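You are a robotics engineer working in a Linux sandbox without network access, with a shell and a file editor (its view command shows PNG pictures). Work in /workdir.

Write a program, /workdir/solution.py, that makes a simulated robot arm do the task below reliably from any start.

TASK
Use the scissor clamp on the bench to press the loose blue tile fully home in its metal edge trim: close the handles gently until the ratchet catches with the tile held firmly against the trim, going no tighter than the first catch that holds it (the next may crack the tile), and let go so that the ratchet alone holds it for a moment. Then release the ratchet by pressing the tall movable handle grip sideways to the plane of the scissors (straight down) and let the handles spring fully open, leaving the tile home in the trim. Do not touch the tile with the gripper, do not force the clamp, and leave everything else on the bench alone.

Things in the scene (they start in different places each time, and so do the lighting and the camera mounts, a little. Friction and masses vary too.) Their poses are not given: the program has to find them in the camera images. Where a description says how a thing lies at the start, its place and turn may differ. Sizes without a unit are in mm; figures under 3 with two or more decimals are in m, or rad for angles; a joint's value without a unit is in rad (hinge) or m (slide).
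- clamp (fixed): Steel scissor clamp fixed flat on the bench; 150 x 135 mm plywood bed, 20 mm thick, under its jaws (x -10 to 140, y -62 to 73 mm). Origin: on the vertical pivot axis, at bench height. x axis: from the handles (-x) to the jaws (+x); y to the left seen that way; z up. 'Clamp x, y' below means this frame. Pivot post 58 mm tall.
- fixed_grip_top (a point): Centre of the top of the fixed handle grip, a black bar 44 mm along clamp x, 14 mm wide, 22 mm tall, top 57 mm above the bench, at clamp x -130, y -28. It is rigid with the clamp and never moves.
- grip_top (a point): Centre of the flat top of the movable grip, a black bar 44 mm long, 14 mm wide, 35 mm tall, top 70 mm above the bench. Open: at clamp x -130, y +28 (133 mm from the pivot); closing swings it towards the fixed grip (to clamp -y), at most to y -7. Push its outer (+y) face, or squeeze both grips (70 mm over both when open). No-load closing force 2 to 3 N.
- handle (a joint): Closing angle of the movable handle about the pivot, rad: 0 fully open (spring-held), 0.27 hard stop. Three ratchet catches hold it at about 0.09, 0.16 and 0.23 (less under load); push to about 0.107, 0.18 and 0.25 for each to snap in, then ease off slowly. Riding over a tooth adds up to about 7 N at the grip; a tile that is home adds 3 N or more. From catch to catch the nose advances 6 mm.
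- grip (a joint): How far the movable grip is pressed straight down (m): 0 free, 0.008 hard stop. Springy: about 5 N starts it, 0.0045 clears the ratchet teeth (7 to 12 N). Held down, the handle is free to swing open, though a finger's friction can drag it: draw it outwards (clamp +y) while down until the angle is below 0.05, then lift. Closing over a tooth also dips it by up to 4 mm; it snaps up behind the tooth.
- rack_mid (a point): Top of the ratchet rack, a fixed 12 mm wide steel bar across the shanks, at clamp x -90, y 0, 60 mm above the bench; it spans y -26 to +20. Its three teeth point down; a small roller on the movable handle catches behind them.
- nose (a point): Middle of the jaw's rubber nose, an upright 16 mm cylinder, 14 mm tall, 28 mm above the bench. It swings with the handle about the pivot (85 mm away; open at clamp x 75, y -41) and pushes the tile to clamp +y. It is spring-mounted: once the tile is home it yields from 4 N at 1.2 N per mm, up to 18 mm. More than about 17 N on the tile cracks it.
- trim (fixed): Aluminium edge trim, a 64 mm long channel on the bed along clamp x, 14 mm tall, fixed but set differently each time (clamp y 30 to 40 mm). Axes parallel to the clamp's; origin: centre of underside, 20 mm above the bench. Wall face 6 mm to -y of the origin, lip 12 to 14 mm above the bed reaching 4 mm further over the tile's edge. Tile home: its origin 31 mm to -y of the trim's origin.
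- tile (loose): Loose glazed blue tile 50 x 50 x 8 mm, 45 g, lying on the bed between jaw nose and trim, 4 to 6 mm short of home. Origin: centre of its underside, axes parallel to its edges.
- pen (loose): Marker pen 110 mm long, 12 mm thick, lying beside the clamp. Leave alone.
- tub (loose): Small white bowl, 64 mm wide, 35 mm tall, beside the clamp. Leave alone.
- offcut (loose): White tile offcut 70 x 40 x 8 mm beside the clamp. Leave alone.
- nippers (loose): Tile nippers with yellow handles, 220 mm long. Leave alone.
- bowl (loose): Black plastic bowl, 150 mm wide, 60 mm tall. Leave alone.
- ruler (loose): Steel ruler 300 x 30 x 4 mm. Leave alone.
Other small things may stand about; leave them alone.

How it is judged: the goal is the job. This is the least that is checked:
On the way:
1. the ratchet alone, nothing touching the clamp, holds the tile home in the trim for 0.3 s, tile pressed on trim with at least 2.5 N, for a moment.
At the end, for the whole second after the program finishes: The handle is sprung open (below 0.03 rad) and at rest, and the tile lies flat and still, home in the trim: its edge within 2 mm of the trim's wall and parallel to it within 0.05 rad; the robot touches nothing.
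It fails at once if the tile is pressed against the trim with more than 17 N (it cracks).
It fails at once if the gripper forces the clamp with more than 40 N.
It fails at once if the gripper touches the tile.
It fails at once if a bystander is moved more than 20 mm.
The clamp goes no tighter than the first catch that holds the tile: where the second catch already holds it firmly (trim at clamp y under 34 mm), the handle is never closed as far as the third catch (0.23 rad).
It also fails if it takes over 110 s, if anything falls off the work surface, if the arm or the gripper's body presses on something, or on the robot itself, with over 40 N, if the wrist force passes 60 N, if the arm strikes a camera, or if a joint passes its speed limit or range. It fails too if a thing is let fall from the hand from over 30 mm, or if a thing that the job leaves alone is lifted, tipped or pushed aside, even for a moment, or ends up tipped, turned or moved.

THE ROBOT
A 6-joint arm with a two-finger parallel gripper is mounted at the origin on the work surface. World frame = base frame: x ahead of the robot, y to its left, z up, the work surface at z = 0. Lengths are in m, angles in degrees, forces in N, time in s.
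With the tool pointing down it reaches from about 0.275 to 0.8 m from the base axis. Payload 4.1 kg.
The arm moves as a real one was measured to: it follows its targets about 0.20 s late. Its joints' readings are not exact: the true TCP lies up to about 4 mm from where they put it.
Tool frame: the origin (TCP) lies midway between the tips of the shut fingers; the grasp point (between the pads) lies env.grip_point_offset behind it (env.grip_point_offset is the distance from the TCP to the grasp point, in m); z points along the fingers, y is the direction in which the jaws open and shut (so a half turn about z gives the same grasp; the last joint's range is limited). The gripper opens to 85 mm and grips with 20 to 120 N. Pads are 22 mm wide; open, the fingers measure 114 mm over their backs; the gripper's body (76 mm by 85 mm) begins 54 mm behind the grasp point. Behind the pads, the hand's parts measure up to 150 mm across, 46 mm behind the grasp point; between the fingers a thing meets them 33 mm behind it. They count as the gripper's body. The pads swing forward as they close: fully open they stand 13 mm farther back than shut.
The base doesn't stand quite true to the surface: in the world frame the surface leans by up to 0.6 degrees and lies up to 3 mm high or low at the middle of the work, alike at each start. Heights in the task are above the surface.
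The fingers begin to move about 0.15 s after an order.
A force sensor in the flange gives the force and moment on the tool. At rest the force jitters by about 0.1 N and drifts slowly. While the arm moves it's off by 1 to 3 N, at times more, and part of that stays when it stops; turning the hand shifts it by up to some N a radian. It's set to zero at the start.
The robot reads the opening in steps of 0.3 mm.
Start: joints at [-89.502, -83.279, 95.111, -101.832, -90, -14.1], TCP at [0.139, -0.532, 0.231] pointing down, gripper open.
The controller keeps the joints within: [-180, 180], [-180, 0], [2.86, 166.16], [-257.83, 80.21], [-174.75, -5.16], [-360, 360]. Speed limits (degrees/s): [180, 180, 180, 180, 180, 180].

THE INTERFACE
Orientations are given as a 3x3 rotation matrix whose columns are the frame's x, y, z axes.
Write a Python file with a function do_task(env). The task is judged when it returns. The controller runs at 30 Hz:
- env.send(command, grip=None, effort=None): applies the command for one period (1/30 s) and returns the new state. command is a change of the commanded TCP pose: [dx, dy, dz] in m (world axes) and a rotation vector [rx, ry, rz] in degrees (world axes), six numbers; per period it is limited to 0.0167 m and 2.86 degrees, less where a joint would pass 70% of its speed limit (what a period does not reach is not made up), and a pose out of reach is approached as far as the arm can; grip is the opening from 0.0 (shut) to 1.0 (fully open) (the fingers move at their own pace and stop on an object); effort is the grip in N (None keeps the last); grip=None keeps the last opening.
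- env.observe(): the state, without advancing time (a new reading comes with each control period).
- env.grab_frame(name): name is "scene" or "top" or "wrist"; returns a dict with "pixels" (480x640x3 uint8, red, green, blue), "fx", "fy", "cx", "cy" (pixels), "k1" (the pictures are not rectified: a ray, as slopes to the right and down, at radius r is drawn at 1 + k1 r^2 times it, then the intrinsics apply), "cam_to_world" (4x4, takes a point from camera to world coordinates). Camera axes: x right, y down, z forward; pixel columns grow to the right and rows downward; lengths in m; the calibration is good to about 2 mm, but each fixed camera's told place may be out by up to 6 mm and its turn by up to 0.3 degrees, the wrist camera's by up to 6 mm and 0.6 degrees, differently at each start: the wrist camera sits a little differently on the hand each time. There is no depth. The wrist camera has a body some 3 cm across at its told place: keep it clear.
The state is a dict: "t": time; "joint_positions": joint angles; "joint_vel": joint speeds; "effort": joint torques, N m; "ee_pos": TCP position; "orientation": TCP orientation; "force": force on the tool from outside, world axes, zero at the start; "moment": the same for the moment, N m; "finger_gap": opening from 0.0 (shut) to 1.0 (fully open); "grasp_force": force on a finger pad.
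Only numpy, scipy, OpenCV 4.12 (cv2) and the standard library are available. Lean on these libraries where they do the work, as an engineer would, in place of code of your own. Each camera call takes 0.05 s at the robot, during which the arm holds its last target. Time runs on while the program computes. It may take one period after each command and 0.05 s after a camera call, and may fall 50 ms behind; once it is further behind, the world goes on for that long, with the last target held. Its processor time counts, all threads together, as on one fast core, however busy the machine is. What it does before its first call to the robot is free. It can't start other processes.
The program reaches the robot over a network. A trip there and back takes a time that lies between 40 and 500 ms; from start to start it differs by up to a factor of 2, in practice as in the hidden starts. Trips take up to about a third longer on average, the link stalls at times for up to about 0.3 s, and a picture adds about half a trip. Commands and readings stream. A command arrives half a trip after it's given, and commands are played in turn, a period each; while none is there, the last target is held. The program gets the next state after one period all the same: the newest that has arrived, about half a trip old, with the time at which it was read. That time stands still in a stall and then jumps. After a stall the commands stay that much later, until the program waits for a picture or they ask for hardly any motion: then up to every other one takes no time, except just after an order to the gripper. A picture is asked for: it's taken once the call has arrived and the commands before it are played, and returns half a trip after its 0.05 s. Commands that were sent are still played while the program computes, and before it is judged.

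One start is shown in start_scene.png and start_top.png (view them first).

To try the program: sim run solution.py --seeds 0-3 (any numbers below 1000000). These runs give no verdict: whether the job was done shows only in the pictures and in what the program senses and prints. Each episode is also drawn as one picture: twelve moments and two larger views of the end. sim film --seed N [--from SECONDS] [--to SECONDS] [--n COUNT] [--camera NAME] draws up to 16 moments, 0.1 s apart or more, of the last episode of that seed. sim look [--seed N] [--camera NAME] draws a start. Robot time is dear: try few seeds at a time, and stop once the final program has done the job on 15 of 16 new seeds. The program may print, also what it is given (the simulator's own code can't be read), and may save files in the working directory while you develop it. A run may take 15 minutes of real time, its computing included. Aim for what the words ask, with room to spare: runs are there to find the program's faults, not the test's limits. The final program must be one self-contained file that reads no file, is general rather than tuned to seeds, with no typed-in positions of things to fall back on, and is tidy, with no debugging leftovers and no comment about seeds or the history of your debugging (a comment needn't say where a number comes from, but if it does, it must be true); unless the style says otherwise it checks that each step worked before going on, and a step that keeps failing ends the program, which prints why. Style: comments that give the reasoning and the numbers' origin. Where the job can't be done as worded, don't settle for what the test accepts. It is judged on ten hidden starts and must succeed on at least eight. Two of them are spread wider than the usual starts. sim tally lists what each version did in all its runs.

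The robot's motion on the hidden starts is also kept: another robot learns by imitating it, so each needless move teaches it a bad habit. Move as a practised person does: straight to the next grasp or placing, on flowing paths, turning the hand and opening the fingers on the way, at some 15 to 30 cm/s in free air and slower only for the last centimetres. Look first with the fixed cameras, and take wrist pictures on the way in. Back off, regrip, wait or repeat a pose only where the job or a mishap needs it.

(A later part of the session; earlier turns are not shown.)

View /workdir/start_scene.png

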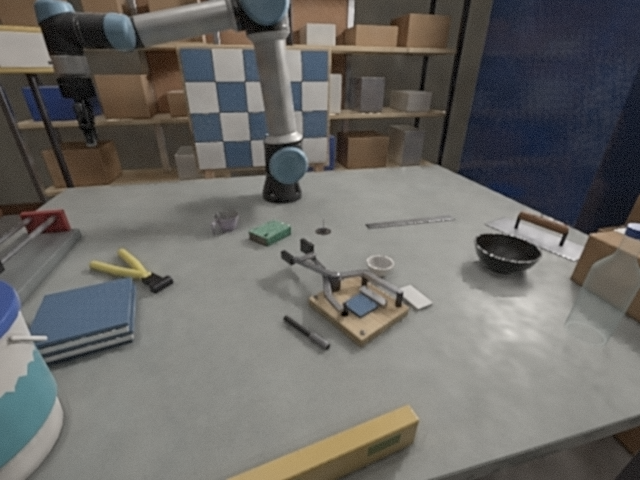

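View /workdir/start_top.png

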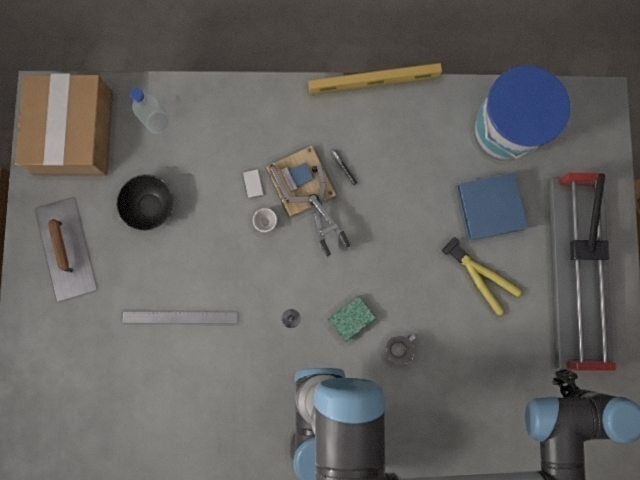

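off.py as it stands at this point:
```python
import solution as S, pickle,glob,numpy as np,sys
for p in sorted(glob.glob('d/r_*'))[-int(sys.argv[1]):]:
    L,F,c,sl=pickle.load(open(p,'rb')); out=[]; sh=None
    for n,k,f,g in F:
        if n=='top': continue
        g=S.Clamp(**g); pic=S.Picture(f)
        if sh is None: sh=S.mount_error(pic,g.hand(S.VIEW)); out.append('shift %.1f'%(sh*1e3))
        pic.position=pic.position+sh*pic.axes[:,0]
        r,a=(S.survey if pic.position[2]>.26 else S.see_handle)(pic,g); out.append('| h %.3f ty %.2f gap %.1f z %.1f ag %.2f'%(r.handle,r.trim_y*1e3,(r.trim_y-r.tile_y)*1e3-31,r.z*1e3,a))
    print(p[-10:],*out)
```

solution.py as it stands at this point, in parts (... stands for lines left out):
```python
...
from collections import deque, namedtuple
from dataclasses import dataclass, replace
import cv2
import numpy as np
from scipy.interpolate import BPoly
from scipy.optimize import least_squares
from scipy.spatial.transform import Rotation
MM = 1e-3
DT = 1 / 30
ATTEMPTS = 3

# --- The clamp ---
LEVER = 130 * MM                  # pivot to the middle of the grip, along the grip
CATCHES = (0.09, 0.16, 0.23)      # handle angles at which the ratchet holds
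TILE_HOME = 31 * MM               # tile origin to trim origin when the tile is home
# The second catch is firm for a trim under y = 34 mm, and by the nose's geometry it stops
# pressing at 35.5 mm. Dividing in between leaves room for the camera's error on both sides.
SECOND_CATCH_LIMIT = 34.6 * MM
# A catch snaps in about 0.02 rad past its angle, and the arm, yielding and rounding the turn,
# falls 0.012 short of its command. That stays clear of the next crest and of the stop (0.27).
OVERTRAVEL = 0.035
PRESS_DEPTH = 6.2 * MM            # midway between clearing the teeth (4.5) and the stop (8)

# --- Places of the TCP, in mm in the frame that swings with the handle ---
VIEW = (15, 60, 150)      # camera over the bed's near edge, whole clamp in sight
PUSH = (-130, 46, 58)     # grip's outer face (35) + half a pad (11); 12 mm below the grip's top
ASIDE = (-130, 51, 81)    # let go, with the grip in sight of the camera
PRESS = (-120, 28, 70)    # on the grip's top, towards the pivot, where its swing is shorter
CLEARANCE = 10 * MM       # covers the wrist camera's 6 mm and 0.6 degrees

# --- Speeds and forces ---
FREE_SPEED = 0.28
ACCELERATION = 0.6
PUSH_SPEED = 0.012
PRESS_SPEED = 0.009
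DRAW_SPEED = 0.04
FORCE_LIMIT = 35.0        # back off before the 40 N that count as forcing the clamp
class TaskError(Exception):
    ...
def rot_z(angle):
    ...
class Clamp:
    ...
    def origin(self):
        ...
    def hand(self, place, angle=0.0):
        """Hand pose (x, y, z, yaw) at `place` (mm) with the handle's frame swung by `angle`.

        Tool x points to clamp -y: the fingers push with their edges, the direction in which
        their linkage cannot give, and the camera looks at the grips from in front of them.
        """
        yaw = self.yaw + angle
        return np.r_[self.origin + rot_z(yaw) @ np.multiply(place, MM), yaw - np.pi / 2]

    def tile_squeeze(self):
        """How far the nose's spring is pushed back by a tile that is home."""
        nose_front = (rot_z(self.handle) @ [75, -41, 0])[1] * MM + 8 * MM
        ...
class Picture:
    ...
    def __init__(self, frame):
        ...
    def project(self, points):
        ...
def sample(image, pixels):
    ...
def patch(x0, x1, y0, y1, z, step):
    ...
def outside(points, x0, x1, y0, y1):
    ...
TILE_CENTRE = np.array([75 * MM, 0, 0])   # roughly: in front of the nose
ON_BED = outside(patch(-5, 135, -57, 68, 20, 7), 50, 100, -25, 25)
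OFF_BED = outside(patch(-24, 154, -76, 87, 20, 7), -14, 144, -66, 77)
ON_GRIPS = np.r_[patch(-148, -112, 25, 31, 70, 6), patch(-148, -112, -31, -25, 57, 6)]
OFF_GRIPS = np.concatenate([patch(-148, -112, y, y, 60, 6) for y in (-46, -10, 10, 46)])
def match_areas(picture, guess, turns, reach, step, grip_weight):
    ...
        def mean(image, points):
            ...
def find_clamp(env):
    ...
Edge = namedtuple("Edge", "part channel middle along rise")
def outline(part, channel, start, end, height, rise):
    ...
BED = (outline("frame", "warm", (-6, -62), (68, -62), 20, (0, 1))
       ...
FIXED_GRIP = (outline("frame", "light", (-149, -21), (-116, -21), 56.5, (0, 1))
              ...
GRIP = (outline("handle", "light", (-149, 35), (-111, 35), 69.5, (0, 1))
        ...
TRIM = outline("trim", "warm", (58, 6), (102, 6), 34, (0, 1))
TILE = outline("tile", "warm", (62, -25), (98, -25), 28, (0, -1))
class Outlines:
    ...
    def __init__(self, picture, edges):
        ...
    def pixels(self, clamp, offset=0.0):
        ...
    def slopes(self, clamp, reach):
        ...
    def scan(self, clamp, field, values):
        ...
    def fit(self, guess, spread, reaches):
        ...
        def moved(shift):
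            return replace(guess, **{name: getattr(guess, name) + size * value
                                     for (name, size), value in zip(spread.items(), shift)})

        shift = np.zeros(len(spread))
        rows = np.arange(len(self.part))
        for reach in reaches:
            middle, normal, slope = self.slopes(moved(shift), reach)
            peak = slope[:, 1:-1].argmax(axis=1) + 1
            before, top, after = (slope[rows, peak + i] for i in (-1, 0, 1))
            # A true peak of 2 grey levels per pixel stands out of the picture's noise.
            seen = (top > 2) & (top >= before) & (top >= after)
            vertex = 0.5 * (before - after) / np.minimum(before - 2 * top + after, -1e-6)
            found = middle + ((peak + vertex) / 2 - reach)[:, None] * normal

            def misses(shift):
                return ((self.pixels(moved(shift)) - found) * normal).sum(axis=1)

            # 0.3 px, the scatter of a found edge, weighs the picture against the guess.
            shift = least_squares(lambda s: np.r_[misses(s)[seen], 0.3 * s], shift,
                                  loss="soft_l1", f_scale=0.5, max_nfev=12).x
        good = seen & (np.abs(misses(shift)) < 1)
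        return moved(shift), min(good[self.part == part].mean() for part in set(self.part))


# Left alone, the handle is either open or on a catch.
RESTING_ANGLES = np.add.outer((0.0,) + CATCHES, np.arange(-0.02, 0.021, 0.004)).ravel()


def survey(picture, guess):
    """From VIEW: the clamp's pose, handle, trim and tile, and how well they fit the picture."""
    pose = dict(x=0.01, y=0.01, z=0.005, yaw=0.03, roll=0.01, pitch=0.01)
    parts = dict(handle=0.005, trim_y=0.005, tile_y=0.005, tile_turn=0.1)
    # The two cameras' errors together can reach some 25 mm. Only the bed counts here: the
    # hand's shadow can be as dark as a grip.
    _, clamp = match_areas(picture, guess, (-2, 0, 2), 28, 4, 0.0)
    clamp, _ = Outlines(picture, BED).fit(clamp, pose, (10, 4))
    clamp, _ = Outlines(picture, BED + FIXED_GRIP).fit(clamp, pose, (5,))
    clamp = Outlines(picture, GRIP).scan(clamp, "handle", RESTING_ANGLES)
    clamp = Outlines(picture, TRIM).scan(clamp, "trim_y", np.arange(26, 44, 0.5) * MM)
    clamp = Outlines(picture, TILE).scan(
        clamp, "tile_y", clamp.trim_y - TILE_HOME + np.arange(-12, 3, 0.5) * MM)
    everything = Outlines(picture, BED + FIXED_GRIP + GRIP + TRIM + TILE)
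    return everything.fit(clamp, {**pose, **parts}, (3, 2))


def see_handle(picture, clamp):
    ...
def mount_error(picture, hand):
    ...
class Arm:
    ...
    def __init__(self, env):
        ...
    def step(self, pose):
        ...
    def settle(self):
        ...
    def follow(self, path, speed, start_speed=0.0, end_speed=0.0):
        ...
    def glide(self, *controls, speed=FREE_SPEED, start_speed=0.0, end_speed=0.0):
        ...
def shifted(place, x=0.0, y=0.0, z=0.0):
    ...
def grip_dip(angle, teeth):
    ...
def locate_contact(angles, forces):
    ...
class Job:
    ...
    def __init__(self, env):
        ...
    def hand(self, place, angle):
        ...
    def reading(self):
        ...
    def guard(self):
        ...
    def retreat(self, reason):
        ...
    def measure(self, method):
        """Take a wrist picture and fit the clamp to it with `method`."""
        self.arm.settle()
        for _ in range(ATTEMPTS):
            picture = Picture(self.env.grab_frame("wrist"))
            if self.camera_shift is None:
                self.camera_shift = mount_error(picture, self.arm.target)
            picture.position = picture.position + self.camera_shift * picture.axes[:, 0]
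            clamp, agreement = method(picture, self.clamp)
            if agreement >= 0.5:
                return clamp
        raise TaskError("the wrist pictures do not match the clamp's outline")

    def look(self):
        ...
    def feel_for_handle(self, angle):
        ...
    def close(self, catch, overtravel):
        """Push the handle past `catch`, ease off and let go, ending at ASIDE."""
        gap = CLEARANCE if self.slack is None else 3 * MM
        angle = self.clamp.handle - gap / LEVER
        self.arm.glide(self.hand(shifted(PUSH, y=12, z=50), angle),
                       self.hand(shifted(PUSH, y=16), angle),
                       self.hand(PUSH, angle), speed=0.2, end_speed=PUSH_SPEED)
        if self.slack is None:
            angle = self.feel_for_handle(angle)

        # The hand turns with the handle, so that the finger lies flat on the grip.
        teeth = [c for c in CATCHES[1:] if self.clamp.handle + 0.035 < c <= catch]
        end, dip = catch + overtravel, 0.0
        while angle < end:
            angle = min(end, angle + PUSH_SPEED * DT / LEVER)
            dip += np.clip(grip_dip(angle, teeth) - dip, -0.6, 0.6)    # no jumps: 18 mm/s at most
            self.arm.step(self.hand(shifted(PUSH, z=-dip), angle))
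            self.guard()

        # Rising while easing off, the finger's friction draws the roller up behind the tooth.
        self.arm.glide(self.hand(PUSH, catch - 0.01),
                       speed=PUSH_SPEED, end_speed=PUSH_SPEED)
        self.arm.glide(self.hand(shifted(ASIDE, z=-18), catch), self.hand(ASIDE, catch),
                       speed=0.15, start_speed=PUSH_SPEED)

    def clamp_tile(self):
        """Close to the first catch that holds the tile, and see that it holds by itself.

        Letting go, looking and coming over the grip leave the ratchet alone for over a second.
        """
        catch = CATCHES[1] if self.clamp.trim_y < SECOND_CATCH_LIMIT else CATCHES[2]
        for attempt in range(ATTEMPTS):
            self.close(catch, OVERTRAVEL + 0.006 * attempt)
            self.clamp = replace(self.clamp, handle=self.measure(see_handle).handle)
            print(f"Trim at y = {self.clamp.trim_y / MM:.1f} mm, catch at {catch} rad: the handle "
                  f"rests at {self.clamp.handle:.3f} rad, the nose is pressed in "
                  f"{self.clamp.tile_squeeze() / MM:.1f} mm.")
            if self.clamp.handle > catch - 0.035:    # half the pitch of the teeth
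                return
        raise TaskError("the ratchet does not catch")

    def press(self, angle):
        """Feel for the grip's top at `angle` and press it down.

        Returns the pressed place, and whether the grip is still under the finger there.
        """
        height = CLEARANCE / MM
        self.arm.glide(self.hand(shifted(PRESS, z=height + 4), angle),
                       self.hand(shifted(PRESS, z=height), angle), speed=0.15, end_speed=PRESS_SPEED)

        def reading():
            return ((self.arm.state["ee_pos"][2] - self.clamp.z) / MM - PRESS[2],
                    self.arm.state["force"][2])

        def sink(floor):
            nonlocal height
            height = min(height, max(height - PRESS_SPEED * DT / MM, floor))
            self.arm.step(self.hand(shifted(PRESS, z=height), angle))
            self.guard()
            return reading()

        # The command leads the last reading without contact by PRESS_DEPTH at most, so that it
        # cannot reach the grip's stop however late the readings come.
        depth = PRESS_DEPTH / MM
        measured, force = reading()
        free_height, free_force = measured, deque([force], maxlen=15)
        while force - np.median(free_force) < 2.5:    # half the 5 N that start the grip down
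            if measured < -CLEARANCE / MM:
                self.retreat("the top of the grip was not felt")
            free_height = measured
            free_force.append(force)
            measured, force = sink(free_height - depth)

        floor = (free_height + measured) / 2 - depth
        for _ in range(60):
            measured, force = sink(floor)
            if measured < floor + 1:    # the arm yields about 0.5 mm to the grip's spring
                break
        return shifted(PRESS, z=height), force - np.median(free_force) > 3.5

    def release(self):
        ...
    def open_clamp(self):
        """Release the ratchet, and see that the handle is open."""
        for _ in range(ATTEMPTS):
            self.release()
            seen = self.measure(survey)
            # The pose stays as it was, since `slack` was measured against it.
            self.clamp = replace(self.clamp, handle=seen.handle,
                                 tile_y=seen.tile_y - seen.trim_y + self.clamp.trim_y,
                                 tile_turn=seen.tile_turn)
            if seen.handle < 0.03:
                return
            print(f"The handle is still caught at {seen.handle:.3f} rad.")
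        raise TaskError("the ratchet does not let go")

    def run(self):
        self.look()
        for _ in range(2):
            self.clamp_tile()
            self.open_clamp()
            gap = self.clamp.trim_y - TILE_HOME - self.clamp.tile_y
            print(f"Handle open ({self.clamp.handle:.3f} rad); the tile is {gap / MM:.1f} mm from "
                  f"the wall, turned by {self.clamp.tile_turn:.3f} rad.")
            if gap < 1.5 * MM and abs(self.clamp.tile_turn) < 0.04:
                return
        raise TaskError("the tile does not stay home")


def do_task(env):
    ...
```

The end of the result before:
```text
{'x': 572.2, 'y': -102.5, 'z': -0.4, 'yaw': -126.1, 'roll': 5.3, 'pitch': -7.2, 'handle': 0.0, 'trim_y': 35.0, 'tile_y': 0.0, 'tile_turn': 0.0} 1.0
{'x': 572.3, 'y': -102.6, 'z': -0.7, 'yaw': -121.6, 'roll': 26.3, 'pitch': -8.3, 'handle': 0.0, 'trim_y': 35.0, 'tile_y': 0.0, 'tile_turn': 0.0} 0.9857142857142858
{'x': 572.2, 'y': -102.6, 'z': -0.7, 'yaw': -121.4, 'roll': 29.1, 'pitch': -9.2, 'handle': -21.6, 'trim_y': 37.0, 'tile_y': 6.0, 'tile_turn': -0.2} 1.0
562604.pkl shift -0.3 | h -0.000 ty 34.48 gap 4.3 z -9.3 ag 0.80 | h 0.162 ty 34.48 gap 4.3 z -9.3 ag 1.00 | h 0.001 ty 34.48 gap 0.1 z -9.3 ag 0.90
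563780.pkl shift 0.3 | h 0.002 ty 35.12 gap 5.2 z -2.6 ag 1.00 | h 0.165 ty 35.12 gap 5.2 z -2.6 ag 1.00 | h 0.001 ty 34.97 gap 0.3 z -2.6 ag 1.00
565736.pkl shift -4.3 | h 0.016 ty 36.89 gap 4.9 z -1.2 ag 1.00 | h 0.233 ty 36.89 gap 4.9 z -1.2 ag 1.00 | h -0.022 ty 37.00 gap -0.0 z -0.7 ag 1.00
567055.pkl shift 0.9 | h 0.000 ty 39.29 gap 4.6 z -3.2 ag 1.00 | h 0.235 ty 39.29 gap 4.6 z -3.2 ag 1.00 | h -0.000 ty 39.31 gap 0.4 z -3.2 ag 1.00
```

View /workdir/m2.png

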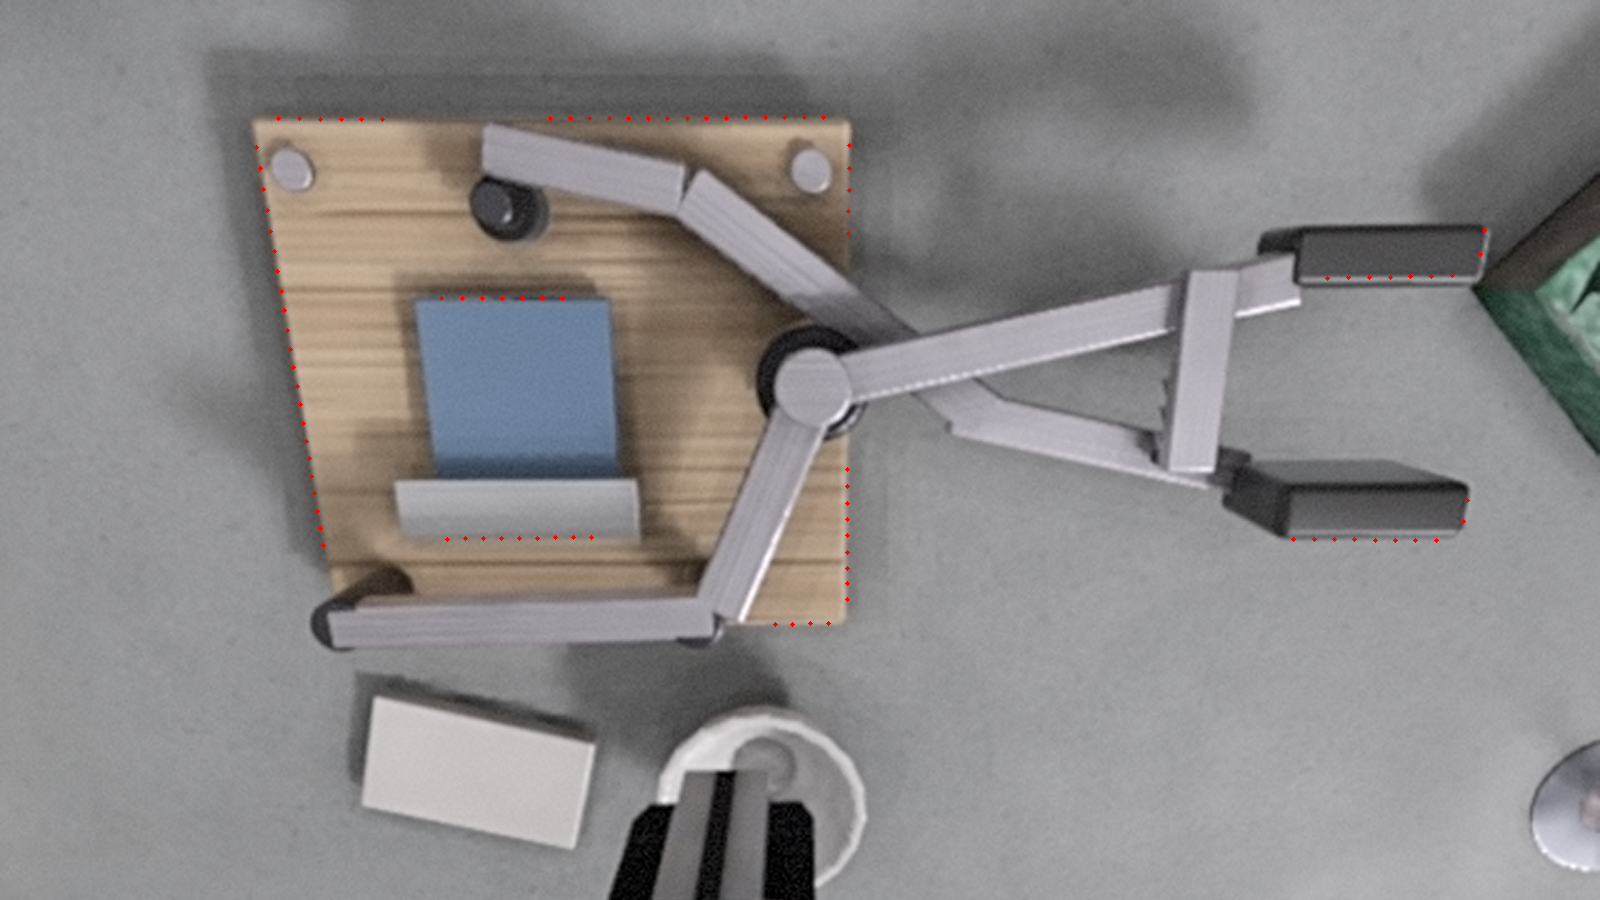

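```bash
cd /workdir; python3 - <<'E'
s=open('solution.py').read()
def rep(a,b):
    global s
    assert s.count(a)==1,a
    s=s.replace(a,b)
rep('''            # 0.3 px, the scatter of a found edge, weighs the picture against the guess.
            shift = least_squares(lambda s: np.r_[misses(s)[seen], 0.3 * s], shift,
                                  loss="soft_l1", f_scale=0.5, max_nfev=12).x''','''            # One expected error counts as much as a pixel: the pieces scatter less than that,
            # but those of one edge share their bias, as from a highlight along it.
            shift = least_squares(lambda s: np.r_[misses(s)[seen], s], shift,
                                  loss="soft_l1", f_scale=0.5, max_nfev=12).x''')
rep('''    clamp, _ = Outlines(picture, BED + FIXED_GRIP).fit(clamp, pose, (5,))
''','')
rep('''    everything = Outlines(picture, BED + FIXED_GRIP + GRIP + TRIM + TILE)
    return everything.fit(clamp, {**pose, **parts}, (3, 2))''','''    return Outlines(picture, BED + GRIP + TRIM + TILE).fit(clamp, {**pose, **parts}, (4, 2))''')
rep('parts = dict(handle=0.005,','parts = dict(handle=0.02,')
rep('''RESTING_ANGLES = np.add.outer((0.0,) + CATCHES, np.arange(-0.02, 0.021, 0.004)).ravel()''','''RESTS = (0.0,) + CATCHES
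NEAR_RESTS = np.add.outer(RESTS, np.arange(-0.02, 0.021, 0.004)).ravel()''')
s=s.replace('RESTING_ANGLES','NEAR_RESTS')
rep('''            if agreement >= 0.5:
                return clamp
''','''            if agreement >= 0.5:
                # A highlight on the grip's edge can put the reading out by 0.02 rad.
                return replace(clamp, handle=min(RESTS, key=lambda rest: abs(rest - clamp.handle)))
''')
rep('''        their linkage cannot give, and the camera looks at the grips from in front of them.
        """
        yaw = self.yaw + angle
        return np.r_[self.origin + rot_z(yaw) @ np.multiply(place, MM), yaw - np.pi / 2]

    def tile_squeeze(self):
        """How far the nose's spring is pushed back by a tile that is home."""
        nose_front = (rot_z(self.handle) @ [75, -41, 0])[1] * MM + 8 * MM
        return nose_front - (self.trim_y - TILE_HOME - 25 * MM)
''','''        their linkage cannot give, and the camera looks at the grips from in front of them.
        """
        yaw = self.yaw + angle
        # The camera's height for the bench and the nominal z = 0 are each good to about 6 mm, and
        # their errors are unrelated, so the mean is better than either.
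        origin = np.array([self.x, self.y, self.z / 2])
        return np.r_[origin + rot_z(yaw) @ np.multiply(place, MM), yaw - np.pi / 2]
''')
rep('''        def reading():
            return ((self.arm.state["ee_pos"][2] - self.clamp.z) / MM - PRESS[2],
                    self.arm.state["force"][2])
''','''        top = self.hand(PRESS, angle)[2]

        def reading():
            return (self.arm.state["ee_pos"][2] - top) / MM, self.arm.state["force"][2]
''')
rep('''        height = CLEARANCE / MM
        self.arm.glide(self.hand(shifted(PRESS, z=height + 4), angle),
                       self.hand(shifted(PRESS, z=height), angle), speed=0.15, end_speed=PRESS_SPEED)

''','''        height = CLEARANCE / MM
        self.arm.glide(self.hand(shifted(PRESS, z=height + 4), angle),
                       self.hand(shifted(PRESS, z=height), angle),
                       speed=0.15, end_speed=PRESS_SPEED)
''')
rep('''# The second catch is firm for a trim under y = 34 mm, and by the nose's geometry it stops
# pressing at 35.5 mm. Dividing in between leaves room for the camera's error on both sides.
SECOND_CATCH_LIMIT = 34.6 * MM''','''# The second catch must be used for a trim under y = 34 mm. Resting at a measured 0.164 rad, it
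# presses the nose on the tile for trims up to 35.8 mm, with at least the spring's 4 N. Dividing
# in between leaves room for the camera's error on both sides.
SECOND_CATCH_LIMIT = 35.0 * MM''')
rep('''            print(f"Trim at y = {self.clamp.trim_y / MM:.1f} mm, catch at {catch} rad: the handle "
                  f"rests at {self.clamp.handle:.3f} rad, the nose is pressed in "
                  f"{self.clamp.tile_squeeze() / MM:.1f} mm.")
            if self.clamp.handle > catch - 0.035:    # half the pitch of the teeth
''','''            print(f"Trim at y = {self.clamp.trim_y / MM:.1f} mm: aimed for the catch at {catch} "
                  f"rad, the handle rests at {self.clamp.handle} rad.")
            if self.clamp.handle >= catch:
''')
rep('self.clamp.handle + 0.035 < c <= catch','self.clamp.handle < c <= catch')
rep('''            if seen.handle < 0.03:''','''            if seen.handle == 0:''')
rep('{seen.handle:.3f} rad','{seen.handle} rad')
rep('''f"Handle open ({self.clamp.handle:.3f} rad); the tile is {gap / MM:.1f} mm from "
                  f"the wall, turned''','''f"The handle is open; the tile is {gap / MM:.1f} mm from the wall, "
                  f"turned''')
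rep('''        """Take a wrist picture and fit the clamp to it with `method`."""''','''        """Take a wrist picture, with the hand off the clamp, and fit it with `method`."""''')
open('solution.py','w').write(s)
E
python3 off.py 11
```

```text
309242.pkl shift 0.3 | h -0.003 ty 35.19 gap 5.2 z -2.6 ag 1.00 | h 0.234 ty 35.12 gap 5.2 z -2.6 ag 1.00
310992.pkl shift -2.1 | h 0.002 ty 34.98 gap 4.7 z -1.9 ag 1.00 | h 0.234 ty 35.00 gap 4.7 z -1.9 ag 1.00
314706.pkl shift -3.0 | h -0.001 ty 37.60 gap 5.3 z -4.8 ag 1.00 | h 0.240 ty 37.46 gap 5.2 z -4.9 ag 0.70 | h 0.002 ty 37.55 gap -0.1 z -5.0 ag 1.00
424512.pkl shift -0.3 | h 0.003 ty 34.46 gap 4.3 z -9.2 ag 0.70 | h 0.005 ty 34.47 gap 4.4 z -9.2 ag 0.70 | h 0.004 ty 34.44 gap 4.3 z -9.3 ag 0.70
436775.pkl shift 0.3 | h -0.003 ty 35.19 gap 5.2 z -2.6 ag 1.00 | h 0.234 ty 35.12 gap 5.2 z -2.6 ag 1.00 | h -0.002 ty 35.04 gap 0.2 z -2.5 ag 1.00
437408.pkl shift -4.5 | h -0.000 ty 34.84 gap 6.4 z -6.7 ag 1.00 | h 0.246 ty 34.88 gap 6.4 z -6.7 ag 0.67 | h 0.000 ty 34.79 gap 0.4 z -6.7 ag 1.00
438638.pkl shift -2.1 | h 0.002 ty 35.08 gap 4.8 z -1.8 ag 1.00 | h 0.234 ty 35.03 gap 4.7 z -2.0 ag 1.00 | h 0.005 ty 34.83 gap 0.1 z -1.9 ag 1.00
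562604.pkl shift -0.3 | h 0.003 ty 34.46 gap 4.3 z -9.2 ag 0.70 | h 0.162 ty 34.48 gap 4.3 z -9.3 ag 1.00 | h 0.002 ty 34.51 gap 0.1 z -9.3 ag 0.90
563780.pkl shift 0.3 | h -0.003 ty 35.19 gap 5.2 z -2.6 ag 1.00 | h 0.165 ty 35.12 gap 5.2 z -2.6 ag 1.00 | h -0.002 ty 35.03 gap 0.3 z -2.6 ag 1.00
565736.pkl shift -4.3 | h -0.003 ty 36.79 gap 4.9 z -0.6 ag 1.00 | h 0.233 ty 36.89 gap 4.9 z -1.2 ag 1.00 | h -0.005 ty 36.79 gap 0.2 z -0.6 ag 1.00
567055.pkl shift 0.9 | h 0.001 ty 39.26 gap 4.6 z -3.1 ag 1.00 | h 0.235 ty 39.29 gap 4.6 z -3.2 ag 1.00 | h -0.001 ty 39.29 gap 0.3 z -3.1 ag 1.00
```

```bash
cd /workdir; python3 - <<'E'
s=open('solution.py').read()
def rep(a,b):
    global s
    assert s.count(a)==1,a
    s=s.replace(a,b)
rep('ASIDE = (-130, 51, 81)','ASIDE = (-130, 55, 82)')
rep('''    return Outlines(picture, BED + GRIP + TRIM + TILE).fit(clamp, {**pose, **parts}, (4, 2))''','''    edges = BED + GRIP + TRIM
    if clamp.handle < CATCHES[0] / 2:    # otherwise the nose hides the tile's edge
        edges += TILE
    return Outlines(picture, edges).fit(clamp, {**pose, **parts}, (4, 2))''')
rep('self.hand(shifted(ASIDE, z=-18), catch)','self.hand(shifted(ASIDE, y=-2, z=-18), catch)')
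open('solution.py','w').write(s)
E
(cat solution.py tail.py; cat <<'E'
_c,_p=Job.close,Job.press; _n=[0,0]
def _close(s,c,o):
    _n[0]+=1; return _c(s,c,-0.025 if _n[0]==1 else o)
def _press(s,a):
    global PRESS_DEPTH
    _n[1]+=1; PRESS_DEPTH=(1.2 if _n[1]==1 else 6.2)*MM; return _p(s,a)
Job.close,Job.press=_close,_press
E
) > fault.py; sim run fault.py --seeds 8; python3 off.py 1
```

```text
seed 8: ran (34.06 s, 0.11 s of it while the program computed)
  peaks (forces smoothed over 0.04 s; joint_speed as a share of its limit): {'wrist_N': 16.05, 'joint_speed': 0.22}
  printed:
    Trim at y = 40.5 mm: aimed for the catch at 0.23 rad, the handle rests at 0.16 rad.
    Trim at y = 40.5 mm: aimed for the catch at 0.23 rad, the handle rests at 0.23 rad.
    The handle is still caught at 0.23 rad.
    The handle is open; the tile is 0.3 mm from the wall, turned by 0.001 rad.
    d/r_1799226690532.pkl slack mm 1.1
seed 8 drawn, picture: /workdir/pics/film_18_8.png
1 run
690532.pkl shift -3.0 | h 0.001 ty 40.51 gap 5.5 z -2.8 ag 1.00 | h 0.170 ty 40.51 gap 5.5 z -2.8 ag 1.00 | h 0.238 ty 40.51 gap 5.5 z -2.8 ag 1.00 | h 0.237 ty 40.56 gap 0.1 z -2.8 ag 1.00 | h 0.004 ty 40.34 gap 0.3 z -2.7 ag 1.00
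```

```bash
cd /workdir; python3 - <<'E'
s=open('solution.py').read()
a='''# in between leaves room for the camera's error on both sides.
SECOND_CATCH_LIMIT = 35.0 * MM'''
assert a in s
s=s.replace(a,'''# in between leaves room on both sides for the camera, which reads the trim about 0.3 mm high.
SECOND_CATCH_LIMIT = 35.2 * MM''')
open('solution.py','w').write(s)
E
awk 'length>100{print FILENAME": "FNR}' solution.py; sed -n '1,95p;275,560p' solution.py
```

```text
"""Press the tile home with the ratchet clamp, let the ratchet hold it, then release it.

The overhead camera finds the clamp. One wrist picture on the way in gives its exact pose and
the trim's place, which decides the catch. The shut fingers then serve as one stiff fingertip:
they push the movable grip round to that catch, let go, press it down and draw it open.

The wrist camera's mount may be out by 6 mm, but the catches need about 1 mm, so the last
millimetres come from touch. Readings arrive about half a second after the command that caused
them, so no move stops "on contact": the place of a contact is read from the record, and the
rest of the move is measured from there.

Units are m, rad, N and s; the clamp's dimensions, from the task description, are typed in mm.
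"""
from collections import deque, namedtuple
from dataclasses import dataclass, replace

import cv2
import numpy as np
from scipy.interpolate import BPoly
from scipy.optimize import least_squares
from scipy.spatial.transform import Rotation

MM = 1e-3
DT = 1 / 30
ATTEMPTS = 3

# --- The clamp ---
LEVER = 130 * MM                  # pivot to the middle of the grip, along the grip
CATCHES = (0.09, 0.16, 0.23)      # handle angles at which the ratchet holds
TILE_HOME = 31 * MM               # tile origin to trim origin when the tile is home
# The second catch must be used for a trim under y = 34 mm. Resting at a measured 0.164 rad, it
# presses the nose on the tile for trims up to 35.8 mm, with at least the spring's 4 N. Dividing
# in between leaves room on both sides for the camera, which reads the trim about 0.3 mm high.
SECOND_CATCH_LIMIT = 35.2 * MM
# A catch snaps in about 0.02 rad past its angle, and the arm, yielding and rounding the turn,
# falls 0.012 short of its command. That stays clear of the next crest and of the stop (0.27).
OVERTRAVEL = 0.035
PRESS_DEPTH = 6.2 * MM            # midway between clearing the teeth (4.5) and the stop (8)

# --- Places of the TCP, in mm in the frame that swings with the handle ---
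VIEW = (15, 60, 150)      # camera over the bed's near edge, whole clamp in sight
PUSH = (-130, 46, 58)     # grip's outer face (35) + half a pad (11); 12 mm below the grip's top
ASIDE = (-130, 55, 82)    # let go, with the grip in sight of the camera
PRESS = (-120, 28, 70)    # on the grip's top, towards the pivot, where its swing is shorter
CLEARANCE = 10 * MM       # covers the wrist camera's 6 mm and 0.6 degrees

# --- Speeds and forces ---
FREE_SPEED = 0.28
ACCELERATION = 0.6
PUSH_SPEED = 0.012
PRESS_SPEED = 0.009
DRAW_SPEED = 0.04
FORCE_LIMIT = 35.0        # back off before the 40 N that count as forcing the clamp


class TaskError(Exception):
    """A step failed in a way that the program cannot put right."""


def rot_z(angle):
    return Rotation.from_euler("z", angle).as_matrix()


@dataclass(frozen=True)
class Clamp:
    """Pose of the clamp in the world and the state of its parts."""
    x: float
    y: float
    z: float
    yaw: float
    roll: float = 0.0
    pitch: float = 0.0
    handle: float = 0.0
    trim_y: float = 35 * MM
    tile_y: float = 0.0
    tile_turn: float = 0.0

    @property
    def origin(self):
        return np.array([self.x, self.y, self.z])

    def hand(self, place, angle=0.0):
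        """Hand pose (x, y, z, yaw) at `place` (mm) with the handle's frame swung by `angle`.

        Tool x points to clamp -y: the fingers push with their edges, the direction in which
        their linkage cannot give, and the camera looks at the grips from in front of them.
        """
        yaw = self.yaw + angle
        # The camera's height for the bench and the nominal z = 0 are each good to about 6 mm, and
        # their errors are unrelated, so the mean is better than either.
        origin = np.array([self.x, self.y, self.z / 2])
        return np.r_[origin + rot_z(yaw) @ np.multiply(place, MM), yaw - np.pi / 2]


# ---------------------------------------------------------------- vision
        good = seen & (np.abs(misses(shift)) < 1)
        return moved(shift), min(good[self.part == part].mean() for part in set(self.part))


# Left alone, the handle is either open or on a catch.
RESTS = (0.0,) + CATCHES
NEAR_RESTS = np.add.outer(RESTS, np.arange(-0.02, 0.021, 0.004)).ravel()


def survey(picture, guess):
    """From VIEW: the clamp's pose, handle, trim and tile, and how well they fit the picture."""
    pose = dict(x=0.01, y=0.01, z=0.005, yaw=0.03, roll=0.01, pitch=0.01)
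    parts = dict(handle=0.02, trim_y=0.005, tile_y=0.005, tile_turn=0.1)
    # The two cameras' errors together can reach some 25 mm. Only the bed counts here: the
    # hand's shadow can be as dark as a grip.
    _, clamp = match_areas(picture, guess, (-2, 0, 2), 28, 4, 0.0)
    clamp, _ = Outlines(picture, BED).fit(clamp, pose, (10, 4))
    clamp = Outlines(picture, GRIP).scan(clamp, "handle", NEAR_RESTS)
    clamp = Outlines(picture, TRIM).scan(clamp, "trim_y", np.arange(26, 44, 0.5) * MM)
    clamp = Outlines(picture, TILE).scan(
        clamp, "tile_y", clamp.trim_y - TILE_HOME + np.arange(-12, 3, 0.5) * MM)
    edges = BED + GRIP + TRIM
    if clamp.handle < CATCHES[0] / 2:    # otherwise the nose hides the tile's edge
        edges += TILE
    return Outlines(picture, edges).fit(clamp, {**pose, **parts}, (4, 2))


def see_handle(picture, clamp):
    """From ASIDE: the handle's angle against the fixed grip, and how well it fits the picture."""
    clamp = Outlines(picture, GRIP).scan(clamp, "handle", NEAR_RESTS)
    grips = Outlines(picture, FIXED_GRIP + GRIP)
    return grips.fit(clamp, dict(x=0.002, y=0.002, handle=0.02), (6, 2))


def mount_error(picture, hand):
    """How far right of its told place the wrist camera sits, going by the shut fingers.

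    This direction runs along the grip, where touch tells nothing, yet 6 mm of it would spoil the
    push by 0.01 rad. In the pictures the light pads end 6.6 mm either side of the middle, and
    their black holders 12 mm.
    """
    across = np.arange(-25, 25, 0.25)
    right, up = np.meshgrid(across, np.arange(23, 36))
    side = np.dstack([np.full_like(right, 11), -right, up]) * MM
    slope = np.gradient(
        sample(picture.log_light, picture.project(hand[:3] + side @ rot_z(hand[3]).T)).mean(axis=0))
    middles = np.arange(-9, 9, 0.1)
    score = sum(sign * np.interp(middles + edge, across, slope)
                for edge, sign in ((-12, -1), (-6.6, 1), (6.6, -1), (12, 1)))
    return -middles[score.argmax()] * MM


# ---------------------------------------------------------------- motion

class Arm:
    """Streams hand poses (x, y, z, yaw); the fingers point down and are shut throughout."""

    def __init__(self, env):
        self.env = env
        self.state = env.observe()
        x_axis = self.state["orientation"][:, 0]
        self.target = np.r_[self.state["ee_pos"], np.arctan2(x_axis[1], x_axis[0])]

    def step(self, pose):
        """Command one period. Returns whether it brought a new reading (none in a stall)."""
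        change = pose - self.target
        turn = (np.degrees(change[3]) + 180) % 360 - 180
        last_time = self.state["t"]
        self.state = self.env.send(np.r_[change[:3], 0, 0, turn], grip=0.0, effort=60)
        self.target = np.array(pose)
        return self.state["t"] > last_time

    def settle(self):
        """Let the arm, which follows 0.2 s late, come to rest for a picture."""
        for _ in range(8):
            self.step(self.target)

    def follow(self, path, speed, start_speed=0.0, end_speed=0.0):
        """Run along a dense list of poses, speeding up and slowing down smoothly."""
        path = np.array(path)
        path[:, 3] = np.unwrap(path[:, 3])
        gaps = np.linalg.norm(np.diff(path[:, :3], axis=0), axis=1)
        distance = np.cumsum(gaps) - gaps / 2
        speeds = np.minimum(speed, np.sqrt(np.minimum(
            start_speed ** 2 + 2 * ACCELERATION * distance,
            end_speed ** 2 + 2 * ACCELERATION * (gaps.sum() - distance))))
        # The hand turns at most 1 rad/s, well within the 1.5 rad/s that commands may ask for.
        times = np.r_[0, np.cumsum(np.maximum(gaps / speeds, np.abs(np.diff(path[:, 3]))))]
        for time in np.linspace(0, times[-1], int(np.ceil(times[-1] / DT)) + 1)[1:]:
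            self.step(np.array([np.interp(time, times, column) for column in path.T]))

    def glide(self, *controls, speed=FREE_SPEED, start_speed=0.0, end_speed=0.0):
        """One Bezier curve from here to the last pose, drawn towards the poses before it."""
        controls = np.array([self.target, *controls])
        controls[:, 3] = np.unwrap(controls[:, 3])
        curve = BPoly(controls[:, None], [0, 1])
        self.follow(curve(np.linspace(0, 1, 300)), speed, start_speed, end_speed)


def shifted(place, x=0.0, y=0.0, z=0.0):
    return np.add(place, (x, y, z))


def grip_dip(angle, teeth):
    """How far (mm) the finger goes down with the grip on the teeth of these catches.

    Pushed by a finger that keeps its height, a tooth takes 15 N, half of it friction, and the
    same friction could keep a loaded grip from snapping up. So the finger goes down with each
    ramp, a little faster than the grip, and partly up again behind the crest. By the force
    record a ramp starts 0.047 rad before its catch and ends near it.
    """
    return sum(np.interp(angle - catch, (-0.047, 0.004, 0.025), (0, 6, 2.5)) for catch in teeth)


def locate_contact(angles, forces):
    """The hand's angle at which it met the open grip, from a record up to the first tooth.

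    Measured shape: 2.2 N from contact on, then a steep rise from 0.038 rad. Matching both steps
    still works when a stall of the link hides one of them.
    """
    candidates = np.arange(-1.2, 1.2, 0.005) * CLEARANCE / LEVER
    shape = np.interp(angles - candidates[:, None], (0, 0.004, 0.038, 0.046), (0, 2.2, 2.2, 6))
    cost = np.var(np.minimum(forces, 6) - shape, axis=1)
    return candidates[cost <= cost.min() * 1.02].mean()


class Job:
    """The steps of the task. `slack` is the hand's angle minus the handle's while they touch."""

    def __init__(self, env):
        self.env = env
        self.clamp = find_clamp(env)
        self.arm = Arm(env)
        self.slack = None
        self.camera_shift = None

    def hand(self, place, angle):
        return self.clamp.hand(place, angle + (self.slack or 0.0))

    def reading(self):
        """The hand's measured angle about the pivot (0 at PUSH) and its outward force."""
        local = (self.arm.state["ee_pos"] - self.clamp.origin) @ rot_z(self.clamp.yaw)
        angle = np.arctan2(PUSH[1], -PUSH[0]) - np.arctan2(local[1], -local[0])
        return angle, self.arm.state["force"] @ rot_z(self.clamp.yaw + angle)[:, 1]

    def guard(self):
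        force = np.linalg.norm(self.arm.state["force"])
        if force > FORCE_LIMIT:
            self.retreat(f"the clamp resists with {force:.0f} N")

    def retreat(self, reason):
        """Give up with the hand clear: outward and up leads away from either kind of contact."""
        self.arm.glide(self.arm.target + np.r_[rot_z(self.clamp.yaw) @ [0, 0.03, 0.04], 0])
        raise TaskError(reason)

    def measure(self, method):
        """Take a wrist picture, with the hand off the clamp, and fit it with `method`."""
        self.arm.settle()
        for _ in range(ATTEMPTS):
            picture = Picture(self.env.grab_frame("wrist"))
            if self.camera_shift is None:
                self.camera_shift = mount_error(picture, self.arm.target)
            picture.position = picture.position + self.camera_shift * picture.axes[:, 0]
            clamp, agreement = method(picture, self.clamp)
            if agreement >= 0.5:
                # A highlight on the grip's edge can put the reading out by 0.02 rad.
                return replace(clamp, handle=min(RESTS, key=lambda rest: abs(rest - clamp.handle)))
        raise TaskError("the wrist pictures do not match the clamp's outline")

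    def look(self):
        """Swing over the bench at the starting height, down to VIEW, and measure the clamp."""
        view = self.clamp.hand(VIEW)
        high = 0.25 * self.arm.target + 0.75 * view
        high[2] = self.arm.target[2]
        self.arm.glide(high, view)
        self.clamp = self.measure(survey)

    def feel_for_handle(self, angle):
        """Push on from `angle` until the first tooth is felt; sets `slack`, returns the angle."""
        angles, forces = [], []
        while True:
            # When the readings stall, wait rather than run on blind past the next tooth.
            angle = max(angle, min(angle + PUSH_SPEED * DT / LEVER, self.reading()[0] + 0.09))
            fresh = self.arm.step(self.clamp.hand(PUSH, angle))
            self.guard()
            measured, force = self.reading()
            if fresh and measured > -1.1 * CLEARANCE / LEVER:
                angles.append(measured)
                forces.append(force)
            if len(forces) > 5:
                load = np.array(forces) - np.median(forces[:5])
                if load[-2:].min() > 5:     # two readings, so that a bounce does not count
                    self.slack = locate_contact(np.array(angles), load)
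                    return angle - self.slack
            if measured > CLEARANCE / LEVER + CATCHES[0]:
                self.retreat("the ratchet's first tooth was not felt")

    def close(self, catch, overtravel):
        """Push the handle past `catch`, ease off and let go, ending at ASIDE."""
        gap = CLEARANCE if self.slack is None else 3 * MM
        angle = self.clamp.handle - gap / LEVER
        self.arm.glide(self.hand(shifted(PUSH, y=12, z=50), angle),
                       self.hand(shifted(PUSH, y=16), angle),
                       self.hand(PUSH, angle), speed=0.2, end_speed=PUSH_SPEED)
        if self.slack is None:
            angle = self.feel_for_handle(angle)

        # The hand turns with the handle, so that the finger lies flat on the grip.
        teeth = [c for c in CATCHES[1:] if self.clamp.handle < c <= catch]
        end, dip = catch + overtravel, 0.0
        while angle < end:
            angle = min(end, angle + PUSH_SPEED * DT / LEVER)
            dip += np.clip(grip_dip(angle, teeth) - dip, -0.6, 0.6)    # no jumps: 18 mm/s at most
            self.arm.step(self.hand(shifted(PUSH, z=-dip), angle))
            self.guard()

        # Rising while easing off, the finger's friction draws the roller up behind the tooth.
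        self.arm.glide(self.hand(PUSH, catch - 0.01),
                       speed=PUSH_SPEED, end_speed=PUSH_SPEED)
        self.arm.glide(self.hand(shifted(ASIDE, y=-2, z=-18), catch), self.hand(ASIDE, catch),
                       speed=0.15, start_speed=PUSH_SPEED)

    def clamp_tile(self):
        """Close to the first catch that holds the tile, and see that it holds by itself.

        Letting go, looking and coming over the grip leave the ratchet alone for over a second.
        """
        catch = CATCHES[1] if self.clamp.trim_y < SECOND_CATCH_LIMIT else CATCHES[2]
        for attempt in range(ATTEMPTS):
            self.close(catch, OVERTRAVEL + 0.006 * attempt)
            self.clamp = replace(self.clamp, handle=self.measure(see_handle).handle)
            print(f"Trim at y = {self.clamp.trim_y / MM:.1f} mm: aimed for the catch at {catch} "
                  f"rad, the handle rests at {self.clamp.handle} rad.")
            if self.clamp.handle >= catch:
                return
        raise TaskError("the ratchet does not catch")

    def press(self, angle):
        """Feel for the grip's top at `angle` and press it down.

        Returns the pressed place, and whether the grip is still under the finger there.
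        """
        height = CLEARANCE / MM
        self.arm.glide(self.hand(shifted(PRESS, z=height + 4), angle),
                       self.hand(shifted(PRESS, z=height), angle),
                       speed=0.15, end_speed=PRESS_SPEED)
        top = self.hand(PRESS, angle)[2]

        def reading():
            return (self.arm.state["ee_pos"][2] - top) / MM, self.arm.state["force"][2]

        def sink(floor):
            nonlocal height
            height = min(height, max(height - PRESS_SPEED * DT / MM, floor))
            self.arm.step(self.hand(shifted(PRESS, z=height), angle))
            self.guard()
            return reading()

        # The command leads the last reading without contact by PRESS_DEPTH at most, so that it
        # cannot reach the grip's stop however late the readings come.
        depth = PRESS_DEPTH / MM
        measured, force = reading()
        free_height, free_force = measured, deque([force], maxlen=15)
        while force - np.median(free_force) < 2.5:    # half the 5 N that start the grip down
            if measured < -CLEARANCE / MM:
                self.retreat("the top of the grip was not felt")
            free_height = measured
            free_force.append(force)
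            measured, force = sink(free_height - depth)

        floor = (free_height + measured) / 2 - depth
        for _ in range(60):
            measured, force = sink(floor)
            if measured < floor + 1:    # the arm yields about 0.5 mm to the grip's spring
                break
        return shifted(PRESS, z=height), force - np.median(free_force) > 3.5

    def release(self):
        """Press the grip down, draw it open, and rise to VIEW."""
        # Under the tile's load the handle shoots outward as it comes free. Standing halfway along
        # its swing (28 mm at most), the 22 mm fingertip overlaps the 14 mm grip at both ends.
        angle = self.clamp.handle / 2
        pressed, held_down = self.press(angle)

        # Had the grip got out from under the finger, drawing outward would ram it against its stop.
        if held_down:
```

```bash
cd /workdir; python3 - <<'E'
s=open('solution.py').read()
s=s.replace('''catch - 0.01),
                       speed=PUSH''','''catch - 0.01), speed=PUSH''')
open('solution.py','w').write(s)
E
sim run solution.py --seeds 100-107
```

```text
seed 100: ran (19.77 s, 0.15 s of it while the program computed)
  peaks (forces smoothed over 0.04 s; joint_speed as a share of its limit): {'wrist_N': 16.08, 'joint_speed': 0.29}
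  printed:
    Trim at y = 37.0 mm: aimed for the catch at 0.23 rad, the handle rests at 0.23 rad.
    The handle is open; the tile is 0.6 mm from the wall, turned by 0.013 rad.
seed 101: ran (20.62 s, 0.16 s of it while the program computed)
  peaks (forces smoothed over 0.04 s; joint_speed as a share of its limit): {'wrist_N': 17.12, 'joint_speed': 0.25}
  printed:
    Trim at y = 39.7 mm: aimed for the catch at 0.23 rad, the handle rests at 0.23 rad.
    The handle is open; the tile is 0.3 mm from the wall, turned by 0.014 rad.
seed 102: ran (18.11 s, 0.22 s of it while the program computed)
  peaks (forces smoothed over 0.04 s; joint_speed as a share of its limit): {'wrist_N': 19.6, 'joint_speed': 0.26}
  printed:
    Trim at y = 35.4 mm: aimed for the catch at 0.23 rad, the handle rests at 0.23 rad.
    The handle is open; the tile is 0.2 mm from the wall, turned by 0.006 rad.
seed 103: ran (19.17 s, 0.16 s of it while the program computed)
  peaks (forces smoothed over 0.04 s; joint_speed as a share of its limit): {'wrist_N': 16.92, 'joint_speed': 0.24}
  printed:
    Trim at y = 32.6 mm: aimed for the catch at 0.16 rad, the handle rests at 0.16 rad.
    The handle is open; the tile is 0.2 mm from the wall, turned by 0.001 rad.
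seed 104: ran (19.14 s, 0.21 s of it while the program computed)
  peaks (forces smoothed over 0.04 s; joint_speed as a share of its limit): {'wrist_N': 18.31, 'joint_speed': 0.28}
  printed:
    Trim at y = 38.2 mm: aimed for the catch at 0.23 rad, the handle rests at 0.23 rad.
    The handle is open; the tile is 0.4 mm from the wall, turned by -0.001 rad.
seed 105: ran (18.77 s, 0.28 s of it while the program computed)
  peaks (forces smoothed over 0.04 s; joint_speed as a share of its limit): {'wrist_N': 17.33, 'joint_speed': 0.26}
  printed:
    Trim at y = 33.8 mm: aimed for the catch at 0.16 rad, the handle rests at 0.16 rad.
    The handle is open; the tile is 0.9 mm from the wall, turned by 0.003 rad.
seed 106: ran (19.17 s, 0.15 s of it while the program computed)
  peaks (forces smoothed over 0.04 s; joint_speed as a share of its limit): {'wrist_N': 18.5, 'joint_speed': 0.24}
  printed:
    Trim at y = 33.2 mm: aimed for the catch at 0.16 rad, the handle rests at 0.16 rad.
    The handle is open; the tile is 1.1 mm from the wall, turned by -0.000 rad.
seed 107: ran (16.58 s, 0.11 s of it while the program computed)
  peaks (forces smoothed over 0.04 s; joint_speed as a share of its limit): {'wrist_N': 18.65, 'joint_speed': 0.23}
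  printed:
    Trim at y = 31.6 mm: aimed for the catch at 0.16 rad, the handle rests at 0.16 rad.
    The handle is open; the tile is 0.0 mm from the wall, turned by -0.001 rad.
seed 100 drawn, picture: /workdir/pics/film_26_100.png
seed 101 drawn, picture: /workdir/pics/film_26_101.png
seed 102 drawn, picture: /workdir/pics/film_26_102.png
seed 103 drawn, picture: /workdir/pics/film_26_103.png
seed 104 drawn, picture: /workdir/pics/film_26_104.png
seed 105 drawn, picture: /workdir/pics/film_26_105.png
seed 106 drawn, picture: /workdir/pics/film_26_106.png
seed 107 drawn, picture: /workdir/pics/film_26_107.png
8 run
```

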